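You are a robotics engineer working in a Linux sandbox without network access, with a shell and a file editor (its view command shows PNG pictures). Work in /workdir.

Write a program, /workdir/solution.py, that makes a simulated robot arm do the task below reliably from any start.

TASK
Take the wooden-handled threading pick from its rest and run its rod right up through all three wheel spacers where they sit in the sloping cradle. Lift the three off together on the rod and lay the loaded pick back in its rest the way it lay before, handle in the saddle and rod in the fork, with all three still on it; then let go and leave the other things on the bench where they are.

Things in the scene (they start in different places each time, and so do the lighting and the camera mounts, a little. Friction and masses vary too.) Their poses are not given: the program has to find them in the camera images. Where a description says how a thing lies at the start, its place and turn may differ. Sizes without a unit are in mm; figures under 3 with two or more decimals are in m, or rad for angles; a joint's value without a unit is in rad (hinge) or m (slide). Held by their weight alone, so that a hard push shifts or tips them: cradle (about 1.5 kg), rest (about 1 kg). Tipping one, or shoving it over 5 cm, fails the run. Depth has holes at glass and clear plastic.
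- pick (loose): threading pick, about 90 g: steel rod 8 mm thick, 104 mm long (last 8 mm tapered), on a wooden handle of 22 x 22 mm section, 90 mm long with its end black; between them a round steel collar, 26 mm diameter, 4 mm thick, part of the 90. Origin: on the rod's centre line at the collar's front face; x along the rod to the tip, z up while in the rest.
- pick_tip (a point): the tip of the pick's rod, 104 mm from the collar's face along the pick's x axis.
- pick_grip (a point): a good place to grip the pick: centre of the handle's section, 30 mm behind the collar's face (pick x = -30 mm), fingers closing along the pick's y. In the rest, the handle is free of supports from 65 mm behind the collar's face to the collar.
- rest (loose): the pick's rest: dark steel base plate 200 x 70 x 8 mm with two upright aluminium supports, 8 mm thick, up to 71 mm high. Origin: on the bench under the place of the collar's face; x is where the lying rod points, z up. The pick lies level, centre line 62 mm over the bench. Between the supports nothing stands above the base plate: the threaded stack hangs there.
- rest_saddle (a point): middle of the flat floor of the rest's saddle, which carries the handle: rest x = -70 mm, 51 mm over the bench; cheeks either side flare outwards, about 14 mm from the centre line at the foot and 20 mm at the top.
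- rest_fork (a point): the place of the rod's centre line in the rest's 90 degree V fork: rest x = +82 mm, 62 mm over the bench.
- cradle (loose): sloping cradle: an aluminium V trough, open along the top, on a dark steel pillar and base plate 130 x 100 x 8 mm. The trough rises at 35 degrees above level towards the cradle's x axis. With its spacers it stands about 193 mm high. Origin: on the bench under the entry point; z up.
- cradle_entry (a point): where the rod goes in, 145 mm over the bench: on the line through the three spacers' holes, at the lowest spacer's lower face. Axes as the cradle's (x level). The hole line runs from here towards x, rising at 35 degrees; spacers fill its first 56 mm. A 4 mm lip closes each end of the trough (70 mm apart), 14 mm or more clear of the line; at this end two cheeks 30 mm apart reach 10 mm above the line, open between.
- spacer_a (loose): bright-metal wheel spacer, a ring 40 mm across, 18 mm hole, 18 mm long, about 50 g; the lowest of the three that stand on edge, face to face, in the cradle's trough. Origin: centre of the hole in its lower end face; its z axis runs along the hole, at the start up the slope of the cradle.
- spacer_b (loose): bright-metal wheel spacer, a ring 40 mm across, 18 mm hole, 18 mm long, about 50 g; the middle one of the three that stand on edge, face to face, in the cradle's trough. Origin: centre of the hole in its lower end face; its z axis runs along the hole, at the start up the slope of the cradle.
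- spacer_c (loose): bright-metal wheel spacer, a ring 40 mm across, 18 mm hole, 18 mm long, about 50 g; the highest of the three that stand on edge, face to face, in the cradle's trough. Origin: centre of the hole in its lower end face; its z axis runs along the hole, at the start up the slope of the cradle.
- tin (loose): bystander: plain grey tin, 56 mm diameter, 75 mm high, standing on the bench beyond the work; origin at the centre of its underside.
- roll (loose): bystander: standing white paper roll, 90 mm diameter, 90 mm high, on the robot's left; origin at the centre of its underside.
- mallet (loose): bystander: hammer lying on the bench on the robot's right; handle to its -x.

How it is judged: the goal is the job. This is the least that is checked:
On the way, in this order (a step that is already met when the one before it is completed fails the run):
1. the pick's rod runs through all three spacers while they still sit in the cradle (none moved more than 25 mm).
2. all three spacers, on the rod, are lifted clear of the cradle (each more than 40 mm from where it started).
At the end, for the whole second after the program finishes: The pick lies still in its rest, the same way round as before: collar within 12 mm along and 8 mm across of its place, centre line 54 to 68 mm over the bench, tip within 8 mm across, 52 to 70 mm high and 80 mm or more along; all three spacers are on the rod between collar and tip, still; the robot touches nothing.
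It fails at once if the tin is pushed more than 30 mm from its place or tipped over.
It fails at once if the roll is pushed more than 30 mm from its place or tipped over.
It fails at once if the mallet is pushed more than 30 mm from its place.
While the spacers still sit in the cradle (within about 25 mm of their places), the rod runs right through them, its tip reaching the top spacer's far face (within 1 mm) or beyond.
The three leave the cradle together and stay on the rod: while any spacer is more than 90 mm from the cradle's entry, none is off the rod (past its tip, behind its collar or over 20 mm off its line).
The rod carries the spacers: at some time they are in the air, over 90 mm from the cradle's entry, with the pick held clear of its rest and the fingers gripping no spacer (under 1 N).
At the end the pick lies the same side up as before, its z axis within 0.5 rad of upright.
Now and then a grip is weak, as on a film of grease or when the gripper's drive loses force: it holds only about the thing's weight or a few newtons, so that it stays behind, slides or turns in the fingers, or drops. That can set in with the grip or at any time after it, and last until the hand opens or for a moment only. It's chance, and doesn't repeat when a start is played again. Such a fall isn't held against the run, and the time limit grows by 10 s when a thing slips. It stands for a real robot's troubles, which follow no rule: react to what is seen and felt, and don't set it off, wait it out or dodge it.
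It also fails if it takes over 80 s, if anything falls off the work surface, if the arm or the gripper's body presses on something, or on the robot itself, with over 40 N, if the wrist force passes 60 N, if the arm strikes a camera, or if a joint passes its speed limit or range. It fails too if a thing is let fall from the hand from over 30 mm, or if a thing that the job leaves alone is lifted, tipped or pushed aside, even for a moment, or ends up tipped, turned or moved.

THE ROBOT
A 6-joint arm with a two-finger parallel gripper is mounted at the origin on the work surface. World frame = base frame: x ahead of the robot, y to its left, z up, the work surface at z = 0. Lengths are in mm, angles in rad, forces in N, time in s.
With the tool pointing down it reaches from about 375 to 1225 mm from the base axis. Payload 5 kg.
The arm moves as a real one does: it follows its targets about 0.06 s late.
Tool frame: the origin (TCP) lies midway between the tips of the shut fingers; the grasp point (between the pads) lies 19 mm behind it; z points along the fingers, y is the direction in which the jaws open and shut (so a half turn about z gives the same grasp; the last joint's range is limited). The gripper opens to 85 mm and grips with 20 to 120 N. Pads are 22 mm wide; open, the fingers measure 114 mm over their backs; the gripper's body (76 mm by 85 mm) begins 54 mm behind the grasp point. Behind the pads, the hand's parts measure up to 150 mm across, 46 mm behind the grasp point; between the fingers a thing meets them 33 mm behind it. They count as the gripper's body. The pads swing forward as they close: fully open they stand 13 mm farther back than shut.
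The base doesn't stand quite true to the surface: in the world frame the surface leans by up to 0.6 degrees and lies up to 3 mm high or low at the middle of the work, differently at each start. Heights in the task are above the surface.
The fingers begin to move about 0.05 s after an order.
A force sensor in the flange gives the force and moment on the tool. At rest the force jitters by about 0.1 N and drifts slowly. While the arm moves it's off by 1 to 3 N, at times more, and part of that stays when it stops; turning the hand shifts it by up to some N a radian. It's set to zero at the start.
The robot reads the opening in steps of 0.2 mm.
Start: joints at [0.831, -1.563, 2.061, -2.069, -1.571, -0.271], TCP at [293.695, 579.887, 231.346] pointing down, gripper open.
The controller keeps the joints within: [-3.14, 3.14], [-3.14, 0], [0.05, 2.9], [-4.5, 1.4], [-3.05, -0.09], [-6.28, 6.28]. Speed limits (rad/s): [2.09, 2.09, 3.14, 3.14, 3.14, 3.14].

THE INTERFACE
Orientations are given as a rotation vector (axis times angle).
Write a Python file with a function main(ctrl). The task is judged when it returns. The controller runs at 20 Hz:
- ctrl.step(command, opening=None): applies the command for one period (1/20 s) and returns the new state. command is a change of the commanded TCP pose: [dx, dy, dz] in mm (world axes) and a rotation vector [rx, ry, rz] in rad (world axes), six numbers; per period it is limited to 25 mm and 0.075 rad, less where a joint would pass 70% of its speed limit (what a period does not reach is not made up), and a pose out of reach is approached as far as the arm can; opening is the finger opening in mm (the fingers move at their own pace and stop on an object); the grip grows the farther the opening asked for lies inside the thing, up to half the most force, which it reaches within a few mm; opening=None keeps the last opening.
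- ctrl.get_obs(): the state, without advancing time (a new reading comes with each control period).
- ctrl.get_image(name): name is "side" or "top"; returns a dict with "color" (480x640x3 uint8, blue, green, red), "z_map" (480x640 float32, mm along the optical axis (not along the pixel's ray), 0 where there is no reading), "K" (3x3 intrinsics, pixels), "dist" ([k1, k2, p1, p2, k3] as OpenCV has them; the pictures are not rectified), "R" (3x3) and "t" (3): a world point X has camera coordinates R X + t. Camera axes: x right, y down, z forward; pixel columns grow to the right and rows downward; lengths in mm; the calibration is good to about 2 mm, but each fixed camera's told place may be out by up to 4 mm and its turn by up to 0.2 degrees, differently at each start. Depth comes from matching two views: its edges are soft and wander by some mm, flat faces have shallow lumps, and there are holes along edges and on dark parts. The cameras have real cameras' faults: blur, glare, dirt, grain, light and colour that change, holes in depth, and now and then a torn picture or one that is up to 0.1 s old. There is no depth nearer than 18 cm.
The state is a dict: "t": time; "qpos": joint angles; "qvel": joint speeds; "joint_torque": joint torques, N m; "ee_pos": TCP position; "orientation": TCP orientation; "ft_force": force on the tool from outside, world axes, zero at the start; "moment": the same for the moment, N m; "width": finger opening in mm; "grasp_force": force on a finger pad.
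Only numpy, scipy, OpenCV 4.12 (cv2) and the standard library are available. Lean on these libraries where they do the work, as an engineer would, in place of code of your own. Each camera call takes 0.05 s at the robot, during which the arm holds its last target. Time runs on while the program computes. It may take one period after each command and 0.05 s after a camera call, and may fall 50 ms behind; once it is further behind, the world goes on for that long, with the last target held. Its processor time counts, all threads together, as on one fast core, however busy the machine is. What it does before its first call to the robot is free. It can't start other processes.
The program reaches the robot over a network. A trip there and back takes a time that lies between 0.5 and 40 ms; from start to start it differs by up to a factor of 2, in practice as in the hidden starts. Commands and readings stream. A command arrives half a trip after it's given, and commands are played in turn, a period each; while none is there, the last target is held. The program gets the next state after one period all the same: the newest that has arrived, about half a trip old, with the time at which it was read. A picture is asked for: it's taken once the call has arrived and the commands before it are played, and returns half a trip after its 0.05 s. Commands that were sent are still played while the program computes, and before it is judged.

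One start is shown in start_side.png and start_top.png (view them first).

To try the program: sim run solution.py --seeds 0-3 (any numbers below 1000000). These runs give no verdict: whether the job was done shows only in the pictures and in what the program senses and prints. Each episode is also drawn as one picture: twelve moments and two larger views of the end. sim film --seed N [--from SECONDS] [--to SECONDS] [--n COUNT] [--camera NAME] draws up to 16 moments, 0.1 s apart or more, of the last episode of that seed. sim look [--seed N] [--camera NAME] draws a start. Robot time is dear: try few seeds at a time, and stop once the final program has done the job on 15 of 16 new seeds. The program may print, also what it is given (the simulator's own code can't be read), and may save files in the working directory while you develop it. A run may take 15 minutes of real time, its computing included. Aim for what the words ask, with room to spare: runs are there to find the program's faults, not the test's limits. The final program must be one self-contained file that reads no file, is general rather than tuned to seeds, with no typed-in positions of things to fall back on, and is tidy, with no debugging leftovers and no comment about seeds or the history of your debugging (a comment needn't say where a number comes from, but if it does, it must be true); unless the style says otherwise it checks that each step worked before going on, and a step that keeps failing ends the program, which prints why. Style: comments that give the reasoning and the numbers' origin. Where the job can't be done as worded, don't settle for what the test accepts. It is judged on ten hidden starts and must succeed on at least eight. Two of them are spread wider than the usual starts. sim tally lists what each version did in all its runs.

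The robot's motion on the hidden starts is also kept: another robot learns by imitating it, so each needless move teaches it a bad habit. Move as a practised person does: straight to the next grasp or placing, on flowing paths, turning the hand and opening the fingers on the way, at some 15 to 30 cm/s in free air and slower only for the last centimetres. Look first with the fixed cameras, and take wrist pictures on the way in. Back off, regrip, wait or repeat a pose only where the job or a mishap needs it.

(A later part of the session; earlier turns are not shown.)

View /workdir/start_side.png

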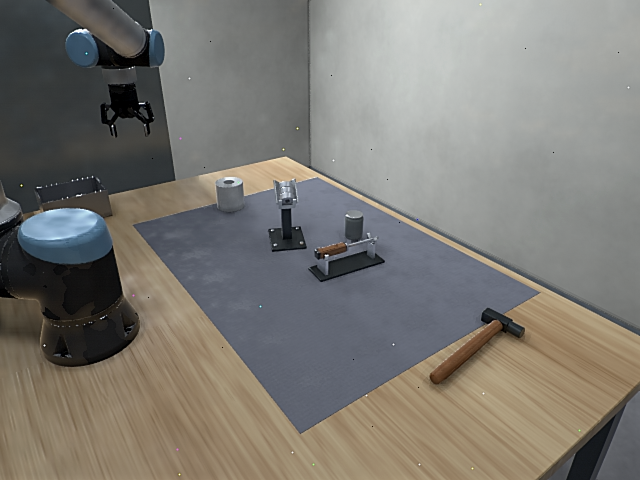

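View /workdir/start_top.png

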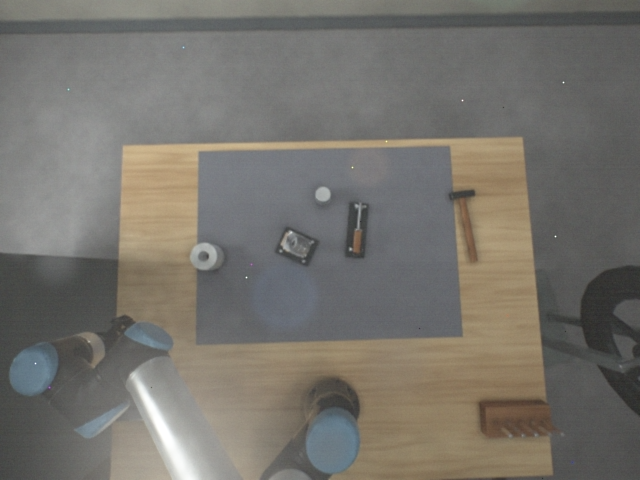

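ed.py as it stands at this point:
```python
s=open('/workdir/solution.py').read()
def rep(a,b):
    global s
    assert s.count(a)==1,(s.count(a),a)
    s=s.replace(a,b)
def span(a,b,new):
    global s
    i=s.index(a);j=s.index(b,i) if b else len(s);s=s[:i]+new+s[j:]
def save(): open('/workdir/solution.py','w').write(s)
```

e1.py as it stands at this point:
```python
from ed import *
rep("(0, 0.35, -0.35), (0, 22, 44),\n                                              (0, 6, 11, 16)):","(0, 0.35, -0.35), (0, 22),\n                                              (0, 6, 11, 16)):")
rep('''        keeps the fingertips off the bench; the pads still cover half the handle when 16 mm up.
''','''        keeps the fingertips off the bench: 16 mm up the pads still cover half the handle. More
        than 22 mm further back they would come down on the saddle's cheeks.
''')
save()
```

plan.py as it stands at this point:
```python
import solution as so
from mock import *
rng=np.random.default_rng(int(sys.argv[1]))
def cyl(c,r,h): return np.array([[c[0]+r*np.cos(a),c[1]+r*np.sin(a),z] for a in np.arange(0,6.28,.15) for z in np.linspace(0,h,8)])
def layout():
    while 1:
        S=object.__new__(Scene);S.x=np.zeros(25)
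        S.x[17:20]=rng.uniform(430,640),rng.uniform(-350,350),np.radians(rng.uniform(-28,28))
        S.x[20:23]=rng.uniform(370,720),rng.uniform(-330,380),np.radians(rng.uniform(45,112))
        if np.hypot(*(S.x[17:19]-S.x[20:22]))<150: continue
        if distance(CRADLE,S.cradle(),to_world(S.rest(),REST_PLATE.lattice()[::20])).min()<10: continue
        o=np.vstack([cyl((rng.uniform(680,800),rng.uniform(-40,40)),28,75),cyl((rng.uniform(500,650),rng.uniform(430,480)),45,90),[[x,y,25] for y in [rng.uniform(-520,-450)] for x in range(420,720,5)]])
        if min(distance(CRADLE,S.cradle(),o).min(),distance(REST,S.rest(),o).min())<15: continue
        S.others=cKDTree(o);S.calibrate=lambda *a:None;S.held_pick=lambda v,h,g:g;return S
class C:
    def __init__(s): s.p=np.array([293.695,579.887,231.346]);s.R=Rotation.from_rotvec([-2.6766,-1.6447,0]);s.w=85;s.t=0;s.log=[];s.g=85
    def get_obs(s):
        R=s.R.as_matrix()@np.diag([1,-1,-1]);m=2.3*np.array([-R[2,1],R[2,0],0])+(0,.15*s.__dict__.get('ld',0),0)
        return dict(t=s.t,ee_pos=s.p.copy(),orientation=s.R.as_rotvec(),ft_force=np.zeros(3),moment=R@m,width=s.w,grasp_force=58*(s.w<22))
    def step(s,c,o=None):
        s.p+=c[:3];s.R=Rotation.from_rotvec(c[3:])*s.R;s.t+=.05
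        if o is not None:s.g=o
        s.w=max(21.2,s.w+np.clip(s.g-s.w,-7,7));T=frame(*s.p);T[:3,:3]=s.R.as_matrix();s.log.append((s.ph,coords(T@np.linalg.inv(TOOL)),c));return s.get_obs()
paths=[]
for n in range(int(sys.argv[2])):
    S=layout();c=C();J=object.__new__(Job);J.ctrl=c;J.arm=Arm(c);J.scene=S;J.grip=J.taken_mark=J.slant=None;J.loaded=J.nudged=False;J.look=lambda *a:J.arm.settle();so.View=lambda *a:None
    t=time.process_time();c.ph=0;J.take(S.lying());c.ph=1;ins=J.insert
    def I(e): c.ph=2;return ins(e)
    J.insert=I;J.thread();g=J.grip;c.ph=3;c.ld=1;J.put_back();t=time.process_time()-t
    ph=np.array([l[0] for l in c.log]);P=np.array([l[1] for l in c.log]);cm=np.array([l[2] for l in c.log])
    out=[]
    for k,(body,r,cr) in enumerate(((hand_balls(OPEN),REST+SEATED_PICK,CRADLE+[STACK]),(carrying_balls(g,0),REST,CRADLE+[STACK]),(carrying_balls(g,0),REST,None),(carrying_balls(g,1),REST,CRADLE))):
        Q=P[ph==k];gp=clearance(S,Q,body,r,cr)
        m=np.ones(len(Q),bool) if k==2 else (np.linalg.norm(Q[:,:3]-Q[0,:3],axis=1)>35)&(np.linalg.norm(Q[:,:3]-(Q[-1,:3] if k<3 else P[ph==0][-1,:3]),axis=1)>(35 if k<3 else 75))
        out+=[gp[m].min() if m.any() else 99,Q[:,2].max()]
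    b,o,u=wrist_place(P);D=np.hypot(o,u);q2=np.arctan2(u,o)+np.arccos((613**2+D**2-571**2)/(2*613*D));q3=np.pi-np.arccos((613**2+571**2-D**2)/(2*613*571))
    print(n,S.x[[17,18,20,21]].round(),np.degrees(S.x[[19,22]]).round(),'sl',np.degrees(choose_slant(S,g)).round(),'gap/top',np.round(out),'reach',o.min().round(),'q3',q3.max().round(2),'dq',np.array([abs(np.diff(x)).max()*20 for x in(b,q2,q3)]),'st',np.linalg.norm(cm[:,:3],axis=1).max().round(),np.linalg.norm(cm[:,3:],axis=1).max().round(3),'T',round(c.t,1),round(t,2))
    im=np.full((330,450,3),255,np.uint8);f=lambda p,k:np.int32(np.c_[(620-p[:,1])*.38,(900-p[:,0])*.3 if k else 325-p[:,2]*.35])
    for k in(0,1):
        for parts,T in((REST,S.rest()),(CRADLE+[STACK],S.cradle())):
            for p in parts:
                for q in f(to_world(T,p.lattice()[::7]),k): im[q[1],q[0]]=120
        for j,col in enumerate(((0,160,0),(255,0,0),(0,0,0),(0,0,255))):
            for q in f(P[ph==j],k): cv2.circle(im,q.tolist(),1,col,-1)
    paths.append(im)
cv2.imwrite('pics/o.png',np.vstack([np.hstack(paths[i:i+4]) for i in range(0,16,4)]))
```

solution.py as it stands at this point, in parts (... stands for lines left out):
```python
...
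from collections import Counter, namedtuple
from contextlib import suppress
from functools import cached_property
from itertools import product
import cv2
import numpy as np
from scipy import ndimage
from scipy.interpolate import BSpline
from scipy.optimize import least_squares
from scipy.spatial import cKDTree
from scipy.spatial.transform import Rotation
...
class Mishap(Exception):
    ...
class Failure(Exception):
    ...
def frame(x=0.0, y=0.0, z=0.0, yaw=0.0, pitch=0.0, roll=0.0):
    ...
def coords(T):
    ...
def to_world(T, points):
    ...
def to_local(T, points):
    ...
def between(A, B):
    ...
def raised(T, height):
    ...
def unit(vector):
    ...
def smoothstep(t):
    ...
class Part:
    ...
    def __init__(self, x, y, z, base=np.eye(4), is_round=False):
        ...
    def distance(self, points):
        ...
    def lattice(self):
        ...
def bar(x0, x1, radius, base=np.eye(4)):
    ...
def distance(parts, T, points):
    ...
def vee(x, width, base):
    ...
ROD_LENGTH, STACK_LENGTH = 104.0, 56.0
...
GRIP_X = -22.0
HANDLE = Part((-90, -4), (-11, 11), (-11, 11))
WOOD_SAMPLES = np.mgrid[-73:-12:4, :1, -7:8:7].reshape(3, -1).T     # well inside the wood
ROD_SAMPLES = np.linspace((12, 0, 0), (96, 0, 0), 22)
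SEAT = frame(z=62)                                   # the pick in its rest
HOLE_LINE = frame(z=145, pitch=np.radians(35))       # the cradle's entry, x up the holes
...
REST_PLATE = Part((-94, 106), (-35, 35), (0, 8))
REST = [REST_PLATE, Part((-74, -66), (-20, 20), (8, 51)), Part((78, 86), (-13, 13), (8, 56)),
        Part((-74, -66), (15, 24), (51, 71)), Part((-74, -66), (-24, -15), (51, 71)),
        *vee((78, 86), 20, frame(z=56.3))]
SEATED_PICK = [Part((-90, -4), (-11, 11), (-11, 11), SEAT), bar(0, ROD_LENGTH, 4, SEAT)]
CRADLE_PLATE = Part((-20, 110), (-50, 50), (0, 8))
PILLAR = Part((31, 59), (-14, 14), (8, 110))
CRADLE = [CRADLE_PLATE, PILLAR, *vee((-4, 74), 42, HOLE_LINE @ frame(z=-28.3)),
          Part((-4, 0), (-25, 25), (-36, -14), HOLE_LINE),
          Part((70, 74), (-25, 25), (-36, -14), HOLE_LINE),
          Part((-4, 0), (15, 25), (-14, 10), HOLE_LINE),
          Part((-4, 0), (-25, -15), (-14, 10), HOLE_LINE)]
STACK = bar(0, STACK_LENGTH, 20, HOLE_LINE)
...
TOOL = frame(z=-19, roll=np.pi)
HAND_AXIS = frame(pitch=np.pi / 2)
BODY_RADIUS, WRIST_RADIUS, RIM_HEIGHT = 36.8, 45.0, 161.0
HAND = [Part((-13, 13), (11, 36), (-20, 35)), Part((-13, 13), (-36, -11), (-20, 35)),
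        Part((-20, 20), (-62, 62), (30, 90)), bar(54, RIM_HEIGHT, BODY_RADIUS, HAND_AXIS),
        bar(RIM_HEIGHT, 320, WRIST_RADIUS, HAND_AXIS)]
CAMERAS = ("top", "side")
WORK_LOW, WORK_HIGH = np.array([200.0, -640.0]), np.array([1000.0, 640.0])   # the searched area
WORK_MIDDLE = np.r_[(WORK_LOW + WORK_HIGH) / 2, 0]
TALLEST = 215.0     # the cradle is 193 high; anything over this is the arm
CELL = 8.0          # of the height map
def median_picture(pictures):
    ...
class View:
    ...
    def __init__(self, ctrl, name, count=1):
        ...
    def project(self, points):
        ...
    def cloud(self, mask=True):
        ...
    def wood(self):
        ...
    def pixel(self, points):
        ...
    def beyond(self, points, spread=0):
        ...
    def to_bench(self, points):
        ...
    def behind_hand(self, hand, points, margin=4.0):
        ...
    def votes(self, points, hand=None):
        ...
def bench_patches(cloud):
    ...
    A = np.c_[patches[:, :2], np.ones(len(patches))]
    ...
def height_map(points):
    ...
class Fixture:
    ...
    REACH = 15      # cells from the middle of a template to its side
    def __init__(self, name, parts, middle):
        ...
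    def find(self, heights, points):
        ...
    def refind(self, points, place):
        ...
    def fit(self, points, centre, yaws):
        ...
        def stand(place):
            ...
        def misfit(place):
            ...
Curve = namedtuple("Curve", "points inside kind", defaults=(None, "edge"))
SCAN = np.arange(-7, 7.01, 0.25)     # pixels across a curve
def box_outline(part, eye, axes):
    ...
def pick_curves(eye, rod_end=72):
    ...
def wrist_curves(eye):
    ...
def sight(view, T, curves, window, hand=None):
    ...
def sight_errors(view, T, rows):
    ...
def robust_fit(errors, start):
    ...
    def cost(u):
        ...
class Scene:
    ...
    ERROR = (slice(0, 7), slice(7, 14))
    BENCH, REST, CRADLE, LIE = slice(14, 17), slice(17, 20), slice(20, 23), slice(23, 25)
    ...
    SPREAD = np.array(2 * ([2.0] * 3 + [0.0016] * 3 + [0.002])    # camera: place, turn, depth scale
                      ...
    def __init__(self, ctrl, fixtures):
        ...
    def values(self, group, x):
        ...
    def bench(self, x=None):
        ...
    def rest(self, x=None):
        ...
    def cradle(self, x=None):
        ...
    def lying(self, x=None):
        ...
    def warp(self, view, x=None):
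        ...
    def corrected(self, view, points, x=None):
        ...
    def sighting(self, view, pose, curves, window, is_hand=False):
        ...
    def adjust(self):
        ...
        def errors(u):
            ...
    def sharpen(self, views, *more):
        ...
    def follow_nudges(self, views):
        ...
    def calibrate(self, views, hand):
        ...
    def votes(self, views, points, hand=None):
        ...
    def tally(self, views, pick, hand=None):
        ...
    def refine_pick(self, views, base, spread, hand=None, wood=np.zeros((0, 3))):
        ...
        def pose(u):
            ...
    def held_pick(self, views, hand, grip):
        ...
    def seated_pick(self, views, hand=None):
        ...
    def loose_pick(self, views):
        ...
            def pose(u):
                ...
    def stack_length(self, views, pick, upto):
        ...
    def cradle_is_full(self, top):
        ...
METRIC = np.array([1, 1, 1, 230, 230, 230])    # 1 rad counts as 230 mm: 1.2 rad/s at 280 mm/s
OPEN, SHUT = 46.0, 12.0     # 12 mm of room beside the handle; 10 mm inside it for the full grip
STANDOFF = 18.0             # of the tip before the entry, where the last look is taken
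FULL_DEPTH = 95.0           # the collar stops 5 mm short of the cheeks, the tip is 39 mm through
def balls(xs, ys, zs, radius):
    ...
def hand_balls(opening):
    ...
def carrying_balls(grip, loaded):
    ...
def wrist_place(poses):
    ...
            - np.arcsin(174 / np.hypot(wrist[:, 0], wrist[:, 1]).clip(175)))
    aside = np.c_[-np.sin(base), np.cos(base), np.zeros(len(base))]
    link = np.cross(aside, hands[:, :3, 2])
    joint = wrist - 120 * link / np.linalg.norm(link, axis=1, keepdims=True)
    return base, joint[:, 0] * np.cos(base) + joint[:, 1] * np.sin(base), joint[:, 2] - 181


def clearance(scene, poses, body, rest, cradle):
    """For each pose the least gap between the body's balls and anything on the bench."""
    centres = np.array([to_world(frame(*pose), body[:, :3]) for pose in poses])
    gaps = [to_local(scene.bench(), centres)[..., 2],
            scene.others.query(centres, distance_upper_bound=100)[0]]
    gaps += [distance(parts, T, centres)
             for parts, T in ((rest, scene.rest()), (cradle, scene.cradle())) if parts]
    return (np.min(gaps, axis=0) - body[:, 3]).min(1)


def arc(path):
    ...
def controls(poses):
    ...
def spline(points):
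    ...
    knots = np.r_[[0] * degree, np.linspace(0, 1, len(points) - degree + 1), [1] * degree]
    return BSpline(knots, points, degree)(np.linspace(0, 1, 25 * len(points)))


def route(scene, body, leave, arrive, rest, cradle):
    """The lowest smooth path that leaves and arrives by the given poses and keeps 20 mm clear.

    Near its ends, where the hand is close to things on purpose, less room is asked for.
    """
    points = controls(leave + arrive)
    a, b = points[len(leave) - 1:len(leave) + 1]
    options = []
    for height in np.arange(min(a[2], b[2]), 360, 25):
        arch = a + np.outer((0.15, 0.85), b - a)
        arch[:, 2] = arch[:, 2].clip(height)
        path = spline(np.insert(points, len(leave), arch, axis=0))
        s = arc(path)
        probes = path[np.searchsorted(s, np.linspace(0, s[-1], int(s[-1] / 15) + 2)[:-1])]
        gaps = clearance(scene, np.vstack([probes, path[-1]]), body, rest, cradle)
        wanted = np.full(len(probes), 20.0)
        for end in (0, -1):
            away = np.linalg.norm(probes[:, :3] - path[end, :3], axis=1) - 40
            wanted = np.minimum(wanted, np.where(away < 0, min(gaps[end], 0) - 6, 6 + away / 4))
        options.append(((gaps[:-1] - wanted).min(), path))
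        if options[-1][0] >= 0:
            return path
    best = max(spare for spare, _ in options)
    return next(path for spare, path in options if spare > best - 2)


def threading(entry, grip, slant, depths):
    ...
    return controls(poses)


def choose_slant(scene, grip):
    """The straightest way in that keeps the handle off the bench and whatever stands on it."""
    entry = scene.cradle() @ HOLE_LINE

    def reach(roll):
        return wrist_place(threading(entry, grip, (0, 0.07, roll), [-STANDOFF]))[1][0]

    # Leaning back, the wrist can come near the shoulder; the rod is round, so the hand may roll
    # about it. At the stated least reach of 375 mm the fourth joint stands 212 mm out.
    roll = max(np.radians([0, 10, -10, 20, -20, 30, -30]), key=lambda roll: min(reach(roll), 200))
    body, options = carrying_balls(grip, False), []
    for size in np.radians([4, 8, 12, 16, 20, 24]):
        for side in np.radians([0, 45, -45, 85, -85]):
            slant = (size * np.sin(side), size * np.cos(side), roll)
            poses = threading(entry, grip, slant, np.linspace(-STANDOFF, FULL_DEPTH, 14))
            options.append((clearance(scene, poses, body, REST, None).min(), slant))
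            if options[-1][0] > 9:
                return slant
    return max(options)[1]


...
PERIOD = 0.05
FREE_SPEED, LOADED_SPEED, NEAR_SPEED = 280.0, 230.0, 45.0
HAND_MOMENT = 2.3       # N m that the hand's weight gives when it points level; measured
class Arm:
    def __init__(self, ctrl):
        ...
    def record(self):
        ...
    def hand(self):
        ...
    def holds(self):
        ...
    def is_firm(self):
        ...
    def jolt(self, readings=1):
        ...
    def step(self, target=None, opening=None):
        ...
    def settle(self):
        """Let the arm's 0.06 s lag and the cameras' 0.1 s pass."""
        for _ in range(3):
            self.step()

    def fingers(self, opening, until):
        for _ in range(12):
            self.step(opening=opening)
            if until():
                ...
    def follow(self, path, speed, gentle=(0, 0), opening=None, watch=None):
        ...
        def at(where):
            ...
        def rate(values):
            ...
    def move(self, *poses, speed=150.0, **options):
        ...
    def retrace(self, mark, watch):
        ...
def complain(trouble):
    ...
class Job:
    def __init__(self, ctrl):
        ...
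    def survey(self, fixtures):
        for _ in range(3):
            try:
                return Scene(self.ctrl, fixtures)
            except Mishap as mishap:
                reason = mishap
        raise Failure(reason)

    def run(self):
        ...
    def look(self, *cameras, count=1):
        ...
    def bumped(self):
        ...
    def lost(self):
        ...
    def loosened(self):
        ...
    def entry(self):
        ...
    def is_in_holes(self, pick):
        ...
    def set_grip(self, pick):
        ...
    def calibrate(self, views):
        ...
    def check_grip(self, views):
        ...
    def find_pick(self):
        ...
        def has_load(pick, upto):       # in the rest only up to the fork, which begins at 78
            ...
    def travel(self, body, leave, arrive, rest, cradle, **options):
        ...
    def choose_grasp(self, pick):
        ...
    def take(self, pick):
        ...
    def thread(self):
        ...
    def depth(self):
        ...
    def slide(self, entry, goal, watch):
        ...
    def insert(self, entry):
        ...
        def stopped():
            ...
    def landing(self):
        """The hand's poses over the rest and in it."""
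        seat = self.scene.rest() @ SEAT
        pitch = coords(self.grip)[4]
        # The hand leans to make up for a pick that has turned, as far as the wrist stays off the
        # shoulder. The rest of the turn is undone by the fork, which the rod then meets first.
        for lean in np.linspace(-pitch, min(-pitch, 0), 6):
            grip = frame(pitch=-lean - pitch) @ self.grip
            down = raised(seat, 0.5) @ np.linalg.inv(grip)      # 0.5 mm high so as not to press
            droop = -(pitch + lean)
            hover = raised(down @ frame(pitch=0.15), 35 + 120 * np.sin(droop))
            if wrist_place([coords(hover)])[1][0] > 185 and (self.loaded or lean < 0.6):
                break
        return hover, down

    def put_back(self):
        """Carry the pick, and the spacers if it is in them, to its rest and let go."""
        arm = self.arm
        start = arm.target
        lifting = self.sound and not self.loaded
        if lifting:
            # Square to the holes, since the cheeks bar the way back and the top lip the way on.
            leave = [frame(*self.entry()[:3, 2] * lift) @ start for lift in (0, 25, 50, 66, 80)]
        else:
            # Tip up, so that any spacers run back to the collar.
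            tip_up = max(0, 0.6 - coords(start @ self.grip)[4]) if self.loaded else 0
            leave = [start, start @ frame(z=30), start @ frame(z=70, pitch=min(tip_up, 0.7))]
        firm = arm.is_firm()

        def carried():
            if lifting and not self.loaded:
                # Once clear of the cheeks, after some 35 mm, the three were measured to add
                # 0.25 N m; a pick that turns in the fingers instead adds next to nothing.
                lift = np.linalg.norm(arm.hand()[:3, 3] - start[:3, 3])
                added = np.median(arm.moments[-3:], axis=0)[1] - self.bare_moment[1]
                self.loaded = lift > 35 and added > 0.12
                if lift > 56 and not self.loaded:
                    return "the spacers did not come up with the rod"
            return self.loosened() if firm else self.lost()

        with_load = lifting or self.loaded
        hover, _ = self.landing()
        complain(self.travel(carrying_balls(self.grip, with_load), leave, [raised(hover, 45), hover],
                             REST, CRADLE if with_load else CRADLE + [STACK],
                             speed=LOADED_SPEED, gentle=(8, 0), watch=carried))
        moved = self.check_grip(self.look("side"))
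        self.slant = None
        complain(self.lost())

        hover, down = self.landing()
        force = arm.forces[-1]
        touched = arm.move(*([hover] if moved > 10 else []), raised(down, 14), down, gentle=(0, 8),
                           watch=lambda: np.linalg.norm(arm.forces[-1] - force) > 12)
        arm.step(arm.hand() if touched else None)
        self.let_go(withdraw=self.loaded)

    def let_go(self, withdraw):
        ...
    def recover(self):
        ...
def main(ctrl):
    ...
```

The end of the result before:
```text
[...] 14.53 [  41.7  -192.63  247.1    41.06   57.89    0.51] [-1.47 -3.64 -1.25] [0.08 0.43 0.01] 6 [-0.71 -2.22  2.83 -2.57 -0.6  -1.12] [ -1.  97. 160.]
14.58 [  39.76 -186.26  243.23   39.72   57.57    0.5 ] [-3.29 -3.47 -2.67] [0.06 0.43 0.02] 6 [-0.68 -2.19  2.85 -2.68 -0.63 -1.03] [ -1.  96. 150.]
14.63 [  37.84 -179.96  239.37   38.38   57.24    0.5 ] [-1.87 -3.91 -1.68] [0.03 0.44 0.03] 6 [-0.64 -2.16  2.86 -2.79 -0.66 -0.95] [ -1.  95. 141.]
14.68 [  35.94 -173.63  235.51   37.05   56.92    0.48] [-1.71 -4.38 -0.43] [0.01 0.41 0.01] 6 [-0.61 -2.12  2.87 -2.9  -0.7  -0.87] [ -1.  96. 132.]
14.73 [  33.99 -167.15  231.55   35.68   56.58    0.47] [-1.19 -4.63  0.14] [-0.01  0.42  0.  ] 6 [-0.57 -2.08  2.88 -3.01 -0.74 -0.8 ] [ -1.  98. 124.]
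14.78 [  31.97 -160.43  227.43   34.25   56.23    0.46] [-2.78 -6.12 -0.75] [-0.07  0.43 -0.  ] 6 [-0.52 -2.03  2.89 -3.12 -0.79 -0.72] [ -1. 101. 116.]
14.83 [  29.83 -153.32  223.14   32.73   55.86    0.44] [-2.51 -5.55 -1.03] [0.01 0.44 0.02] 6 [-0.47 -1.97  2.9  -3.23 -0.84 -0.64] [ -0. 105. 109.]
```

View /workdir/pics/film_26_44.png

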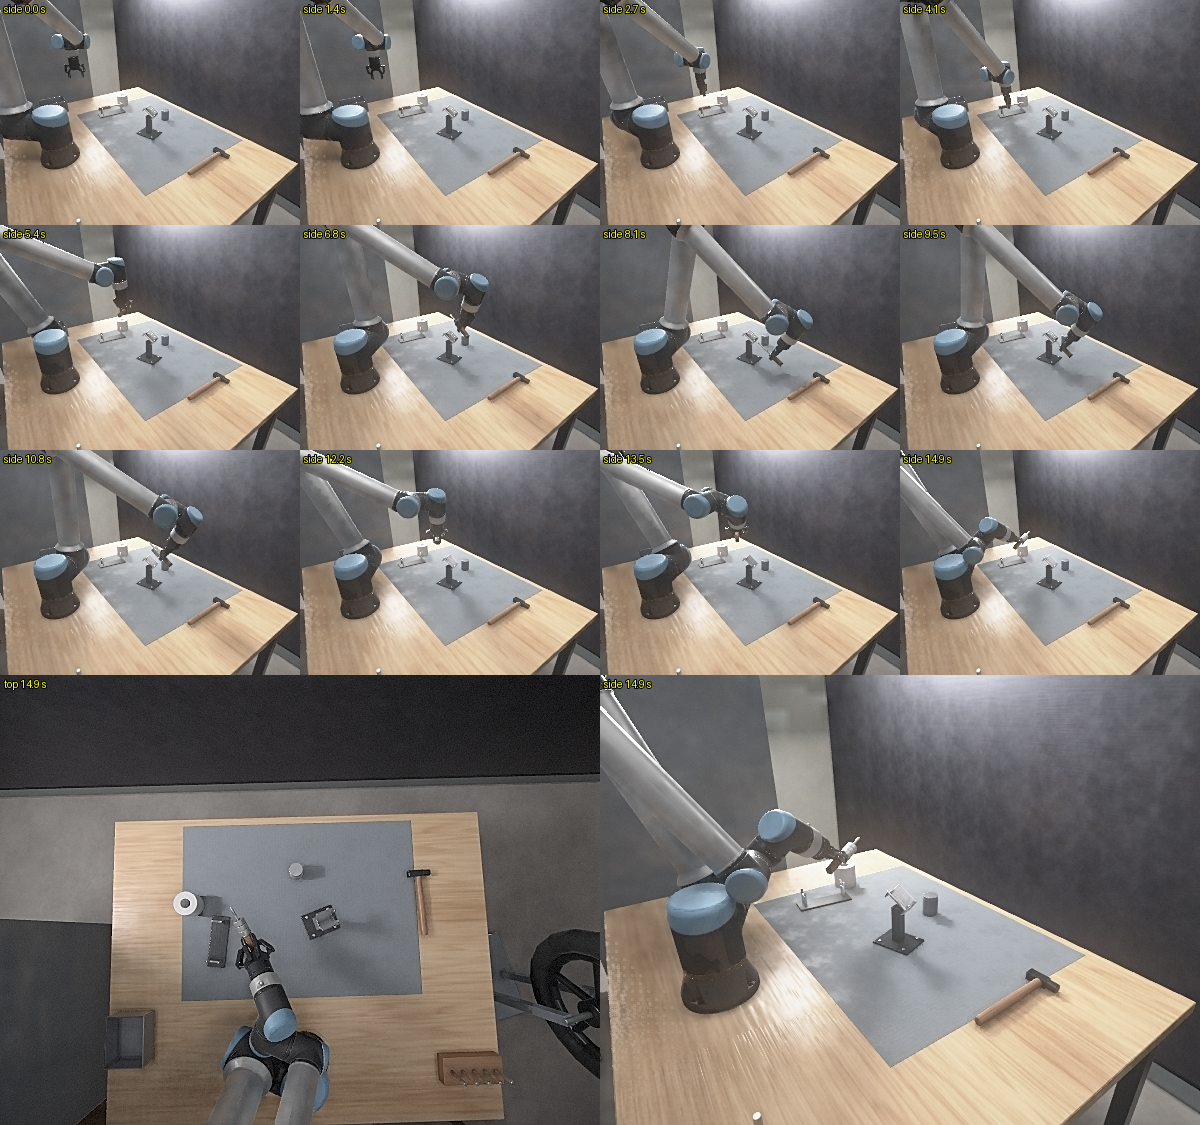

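```bash
cd /workdir && export OPENBLAS_NUM_THREADS=1; cat > e1.py <<'E'
from ed import *
rep('''def clearance(scene''','''def fold_room(poses):
    """For each pose, by how much the wrist could still come nearer to the shoulder.

    At the stated least reach of 375 mm the fourth joint is 240 mm from the shoulder; at 150 mm
    the arm was seen to touch itself. Above the shoulder, 140 mm of reach keep the elbow from
    swinging far back.
    """
    _, out, up = wrist_place(poses)
    return np.minimum(np.hypot(out, up) - 228, out - 140)


def leaned(hand, angle):
    """The hand leaned back by `angle`, or by as much of it as the arm has room for."""
    poses = [hand @ frame(pitch=share * angle) for share in np.linspace(1, 0, 9)]
    return next((pose for pose in poses if fold_room([coords(pose)])[0] > 0), hand)


def clearance(scene''')
rep('''    Near its ends, where the hand is close to things on purpose, less room is asked for.
''','''    Near its ends, where the hand is close to things on purpose, less room is asked for. Going
    higher also unfolds the arm.
''')
rep('''        options.append(((gaps[:-1] - wanted).min(), path))
''','''        options.append((min((gaps[:-1] - wanted).min(), fold_room(probes).min() + 15), path))
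''')
span("    def reach(roll):","    body, options = carrying",'''    def room(roll):
        return min(0, fold_room(threading(entry, grip, (0, 0.07, roll), [-STANDOFF]))[0])

    # Leaning back, the wrist can come near the shoulder; the rod is round, so the hand may roll
    # about it.
    roll = max(np.radians([0, 10, -10, 20, -20, 30, -30]), key=room)
''')
rep('''        for _ in range(3):
            self.step()

''','''        for _ in range(3):
            self.step()
        # What the controller cut from a command is not made up, so go on from where the hand is.
        if np.linalg.norm(coords(between(self.target, self.hand())) * METRIC) > 3:
            self.target = self.hand()

''')
rep("if wrist_place([coords(hover)])[1][0] > 185 and (self.loaded or lean < 0.6):","if fold_room([coords(hover), coords(down)]).min() > -15 and (self.loaded or lean < 0.6):")
span("            # Tip up, so that any","        firm = arm",'''            # With a load, tip up a little, so that the spacers run back to the collar.
            tip_up = np.clip(0.2 - coords(start @ self.grip)[4], 0, 0.5) if self.loaded else 0
            leave = [start, start @ frame(z=30), leaned(start @ frame(z=70), tip_up)]
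''')
span("        hover, _ = self.landing()","                             REST, CRADLE if",'''        hover, _ = self.landing()
        # A loaded pick in a weak grip was seen to tip by 40 degrees before it came to a stop, so
        # the hand stays leaned back until it is over the rest.
        over = leaned(raised(hover, 45), max(0, 0.45 - coords(hover)[4]) * with_load)
        complain(self.travel(carrying_balls(self.grip, with_load), leave, [over, hover],
''')
save()
E
python e1.py; sed -i "s/'reach',o.min().round()/'reach',o.min().round(),fold_room(P).min().round()/" plan.py; python plan.py 1 40
```

View /workdir/pics/o.png

```text
0 [ 636.  323.  559. -133.] [13. 56.] sl [0. 4. 0.] gap/top [ 18. 250.   8. 221.  28. 128.   4. 239.] reach 301.0 161.0 q3 2.46 dq [0.73 0.57 0.32] st 14.0 0.035 T 13.2 0.2
1 [559. 292. 555.  -4.] [-26.  49.] sl [0. 4. 0.] gap/top [ 17. 250.  14. 197.  28. 128.   4. 216.] reach 232.0 81.0 q3 2.62 dq [0.84 0.66 0.31] st 13.0 0.041 T 12.7 0.26
2 [537.   8. 422. 252.] [14. 91.] sl [0. 4. 0.] gap/top [ 17. 251.  18. 126.  28. 128.  13. 190.] reach 224.0 66.0 q3 2.65 dq [0.56 0.49 0.32] st 14.0 0.056 T 11.9 0.16
3 [ 610.  253.  535. -135.] [21. 45.] sl [0. 4. 0.] gap/top [ 18. 250.  13. 197.  28. 128.   4. 216.] reach 268.0 128.0 q3 2.53 dq [0.81 0.61 0.33] st 13.0 0.036 T 12.5 0.2
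4 [564. 214. 423.  12.] [ 26. 105.] sl [0. 4. 0.] gap/top [ 18. 250.  17. 197.  28. 128.  12. 216.] reach 275.0 130.0 q3 2.53 dq [0.64 0.5  0.31] st 13.0 0.042 T 12.2 0.15
5 [ 605. -306.  428.  -64.] [18. 66.] sl [0. 4. 0.] gap/top [ 17. 251.  16. 110.  28. 128.  12. 190.] reach 273.0 111.0 q3 2.56 dq [0.62 0.46 0.47] st 14.0 0.041 T 12.8 0.19
6 [ 518. -276.  503.  185.] [ 7. 89.] sl [0. 4. 0.] gap/top [ 17. 250.  15. 110.  28. 128.   4. 190.] reach 261.0 121.0 q3 2.52 dq [0.67 0.43 0.35] st 13.0 0.045 T 13.7 0.18
7 [484. 184. 415. -63.] [11. 73.] sl [0. 4. 0.] gap/top [ 18. 250.  11. 245.  28. 128.  12. 263.] reach 160.0 20.0 q3 2.65 dq [0.92 0.66 0.3 ] st 13.0 0.035 T 12.5 0.22
8 [ 496. -131.  710.  220.] [ 4. 98.] sl [0. 4. 0.] gap/top [ 18. 250.   9. 110.  13. 128.   4. 190.] reach 246.0 75.0 q3 2.63 dq [0.65 0.49 0.46] st 13.0 0.046 T 13.5 0.19
9 [472. 342. 496. 125.] [14. 71.] sl [0. 4. 0.] gap/top [ 17. 250.  16. 221.  28. 128.  13. 239.] reach 216.0 76.0 q3 2.62 dq [0.88 0.68 0.26] st 13.0 0.035 T 11.6 0.15
10 [494. 349. 667. 100.] [-13.  99.] sl [0. 4. 0.] gap/top [ 18. 250.  14. 221.  15. 128.  12. 239.] reach 323.0 168.0 q3 2.46 dq [0.53 0.49 0.38] st 13.0 0.043 T 13.4 0.2
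11 [ 550. -239.  424.   32.] [25. 55.] sl [ 0.  4. 10.] gap/top [ 18. 251.  16. 110.  28. 128.   3. 190.] reach 222.0 51.0 q3 2.67 dq [0.65 0.5  0.41] st 14.0 0.041 T 12.2 0.17
12 [ 451.  169.  582. -306.] [ 8. 74.] sl [0. 4. 0.] gap/top [ 17. 250.   8. 221.  28. 128.  12. 239.] reach 174.0 34.0 q3 2.7 dq [0.71 0.55 0.4 ] st 14.0 0.035 T 13.8 0.21
13 [ 501. -257.  489.  291.] [-6. 73.] sl [0. 4. 0.] gap/top [ 18. 250.  15. 110.  28. 128.  13. 190.] reach 208.0 57.0 q3 2.66 dq [0.67 0.57 0.35] st 13.0 0.039 T 14.2 0.2
14 [ 595.  291.  613. -214.] [10. 47.] sl [0. 4. 0.] gap/top [ 17. 250.  10. 173.  28. 128.   4. 193.] reach 300.0 133.0 q3 2.53 dq [0.69 0.52 0.34] st 13.0 0.037 T 13.1 0.21
15 [ 589. -304.  467.   61.] [-19.  82.] sl [0. 4. 0.] gap/top [ 18. 251.  16. 110.  28. 128.  12. 190.] reach 299.0 140.0 q3 2.51 dq [0.6  0.47 0.38] st 14.0 0.052 T 14.1 0.2
16 [ 606. -311.  566.  110.] [-6. 62.] sl [0. 4. 0.] gap/top [ 18. 250.  15. 110.  28. 128.  12. 190.] reach 301.0 105.0 q3 2.58 dq [0.6  0.46 0.4 ] st 13.0 0.042 T 13.6 0.21
17 [ 441. -202.  714. -328.] [-20.  70.] sl [0. 4. 0.] gap/top [ 18. 250.  16. 150.  16. 128.  12. 190.] reach 216.0 45.0 q3 2.68 dq [0.7  0.52 0.59] st 13.0 0.043 T 13.7 0.29
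18 [ 487.   53.  464. -129.] [ 17. 100.] sl [0. 4. 0.] gap/top [ 17. 250.  13. 268.  28. 128.   4. 263.] reach 200.0 58.0 q3 2.66 dq [0.59 0.58 0.33] st 13.0 0.045 T 13.0 0.34
19 [ 562. -212.  543.   41.] [-14.  77.] sl [0. 4. 0.] gap/top [ 17. 250.   9. 173.  28. 128.   4. 190.] reach 298.0 120.0 q3 2.55 dq [0.59 0.46 0.35] st 13.0 0.058 T 13.1 0.28
20 [ 535. -324.  388.  258.] [19. 99.] sl [0. 4. 0.] gap/top [ 18. 250.  15. 110.  28. 128.  13. 190.] reach 256.0 95.0 q3 2.59 dq [0.68 0.49 0.34] st 14.0 0.039 T 14.7 0.33
21 [ 520. -264.  612.  261.] [26. 69.] sl [0. 4. 0.] gap/top [ 17. 250.  15. 110.  28. 128.  13. 190.] reach 264.0 124.0 q3 2.49 dq [0.67 0.45 0.35] st 14.0 0.039 T 13.6 0.19
22 [ 487. -149.  707.  129.] [25. 64.] sl [0. 4. 0.] gap/top [ 18. 250.  18. 150.  28. 128.  12. 190.] reach 261.0 107.0 q3 2.57 dq [0.68 0.52 0.36] st 14.0 0.04 T 12.1 0.24
23 [ 504.  332.  585. -303.] [-18.  51.] sl [0. 4. 0.] gap/top [ 18. 250.   8. 173.  28. 128.   4. 193.] reach 224.0 68.0 q3 2.64 dq [0.74 0.54 0.42] st 13.0 0.043 T 14.4 0.29
24 [452. -74. 565.  77.] [-20.  54.] sl [0. 4. 0.] gap/top [ 18. 250.  11. 110.  20. 128.  13. 190.] reach 173.0 12.0 q3 2.74 dq [0.63 0.53 0.34] st 12.0 0.06 T 11.9 0.16
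25 [ 476. -233.  425.  208.] [23. 66.] sl [ 0.  4. 10.] gap/top [ 17. 250.  15. 110.  28. 128.  12. 190.] reach 203.0 31.0 q3 2.71 dq [0.71 0.51 0.37] st 14.0 0.039 T 13.0 0.18
26 [562. 212. 687. 312.] [22. 52.] sl [ 0. 24.  0.] gap/top [ 18. 250.  18. 152.   4. 128.  11. 190.] reach 328.0 137.0 q3 2.52 dq [0.47 0.47 0.31] st 13.0 0.054 T 10.6 0.2
27 [542. -96. 443.  69.] [21. 97.] sl [-8.  1.  0.] gap/top [ 17. 271.  13. 119.  12. 128.  13. 190.] reach 280.0 113.0 q3 2.56 dq [0.61 0.5  0.28] st 14.0 0.059 T 12.1 0.21
28 [484. 172. 401. -67.] [-8. 67.] sl [0. 4. 0.] gap/top [ 18. 250.  12. 245.  28. 128.   4. 263.] reach 128.0 -12.0 q3 2.64 dq [0.99 0.72 0.29] st 13.0 0.039 T 12.8 0.27
29 [ 499.  311.  717. -300.] [ 26. 100.] sl [0. 4. 0.] gap/top [ 17. 250.  11. 268.  23. 128.   4. 263.] reach 288.0 130.0 q3 2.53 dq [0.54 0.47 0.43] st 14.0 0.034 T 14.9 0.31
30 [ 551.  202.  449. -263.] [  0. 106.] sl [0. 4. 0.] gap/top [ 18. 250.   9. 245.  28. 128.  13. 263.] reach 245.0 105.0 q3 2.55 dq [0.63 0.49 0.35] st 13.0 0.036 T 14.5 0.28
31 [449. 234. 415.  43.] [ 1. 81.] sl [0. 4. 0.] gap/top [ 18. 250.  12. 245.  28. 128.   4. 263.] reach 141.0 1.0 q3 2.65 dq [0.9  0.68 0.3 ] st 13.0 0.043 T 12.4 0.26
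32 [536. 301. 624.  14.] [-15.  98.] sl [0. 4. 0.] gap/top [ 17. 250.  11. 245.  28. 128.  13. 239.] reach 311.0 161.0 q3 2.48 dq [0.55 0.49 0.35] st 13.0 0.043 T 13.7 0.24
33 [ 437.  189.  449. -215.] [25. 68.] sl [0. 4. 0.] gap/top [ 18. 250.   9. 221.  28. 128.  12. 239.] reach 145.0 5.0 q3 2.71 dq [0.89 0.71 0.35] st 14.0 0.035 T 12.8 0.23
34 [611. 295. 576.  27.] [24. 48.] sl [0. 4. 0.] gap/top [ 18. 250.  12. 197.  28. 128.   4. 216.] reach 264.0 76.0 q3 2.63 dq [0.84 0.61 0.37] st 14.0 0.036 T 11.5 0.2
35 [ 475.  182.  440. -127.] [-19.  86.] sl [0. 4. 0.] gap/top [ 18. 250.  11. 245.  28. 128.  13. 263.] reach 158.0 18.0 q3 2.63 dq [0.81 0.59 0.3 ] st 13.0 0.042 T 13.8 0.24
36 [ 552.  220.  544. -260.] [-16.  79.] sl [0. 4. 0.] gap/top [ 18. 250.   9. 268.  28. 128.  13. 263.] reach 255.0 115.0 q3 2.53 dq [0.66 0.51 0.33] st 13.0 0.035 T 14.7 0.3
37 [ 508. -268.  650.  303.] [  1. 111.] sl [0. 4. 0.] gap/top [ 17. 250.  15. 110.  28. 128.   4. 190.] reach 256.0 116.0 q3 2.53 dq [0.67 0.44 0.38] st 13.0 0.042 T 15.2 0.21
38 [592. 144. 421. 282.] [20. 74.] sl [ 0.  4. 10.] gap/top [ 18. 251.  16. 110.  28. 128.  12. 190.] reach 234.0 55.0 q3 2.66 dq [0.48 0.51 0.47] st 14.0 0.05 T 11.2 0.18
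39 [ 496.  154.  383. -298.] [-26. 103.] sl [0. 8. 0.] gap/top [ 18. 250.  17. 254.  15. 128.  13. 263.] reach 164.0 24.0 q3 2.63 dq [0.81 0.53 0.35] st 13.0 0.039 T 15.4 0.28
```

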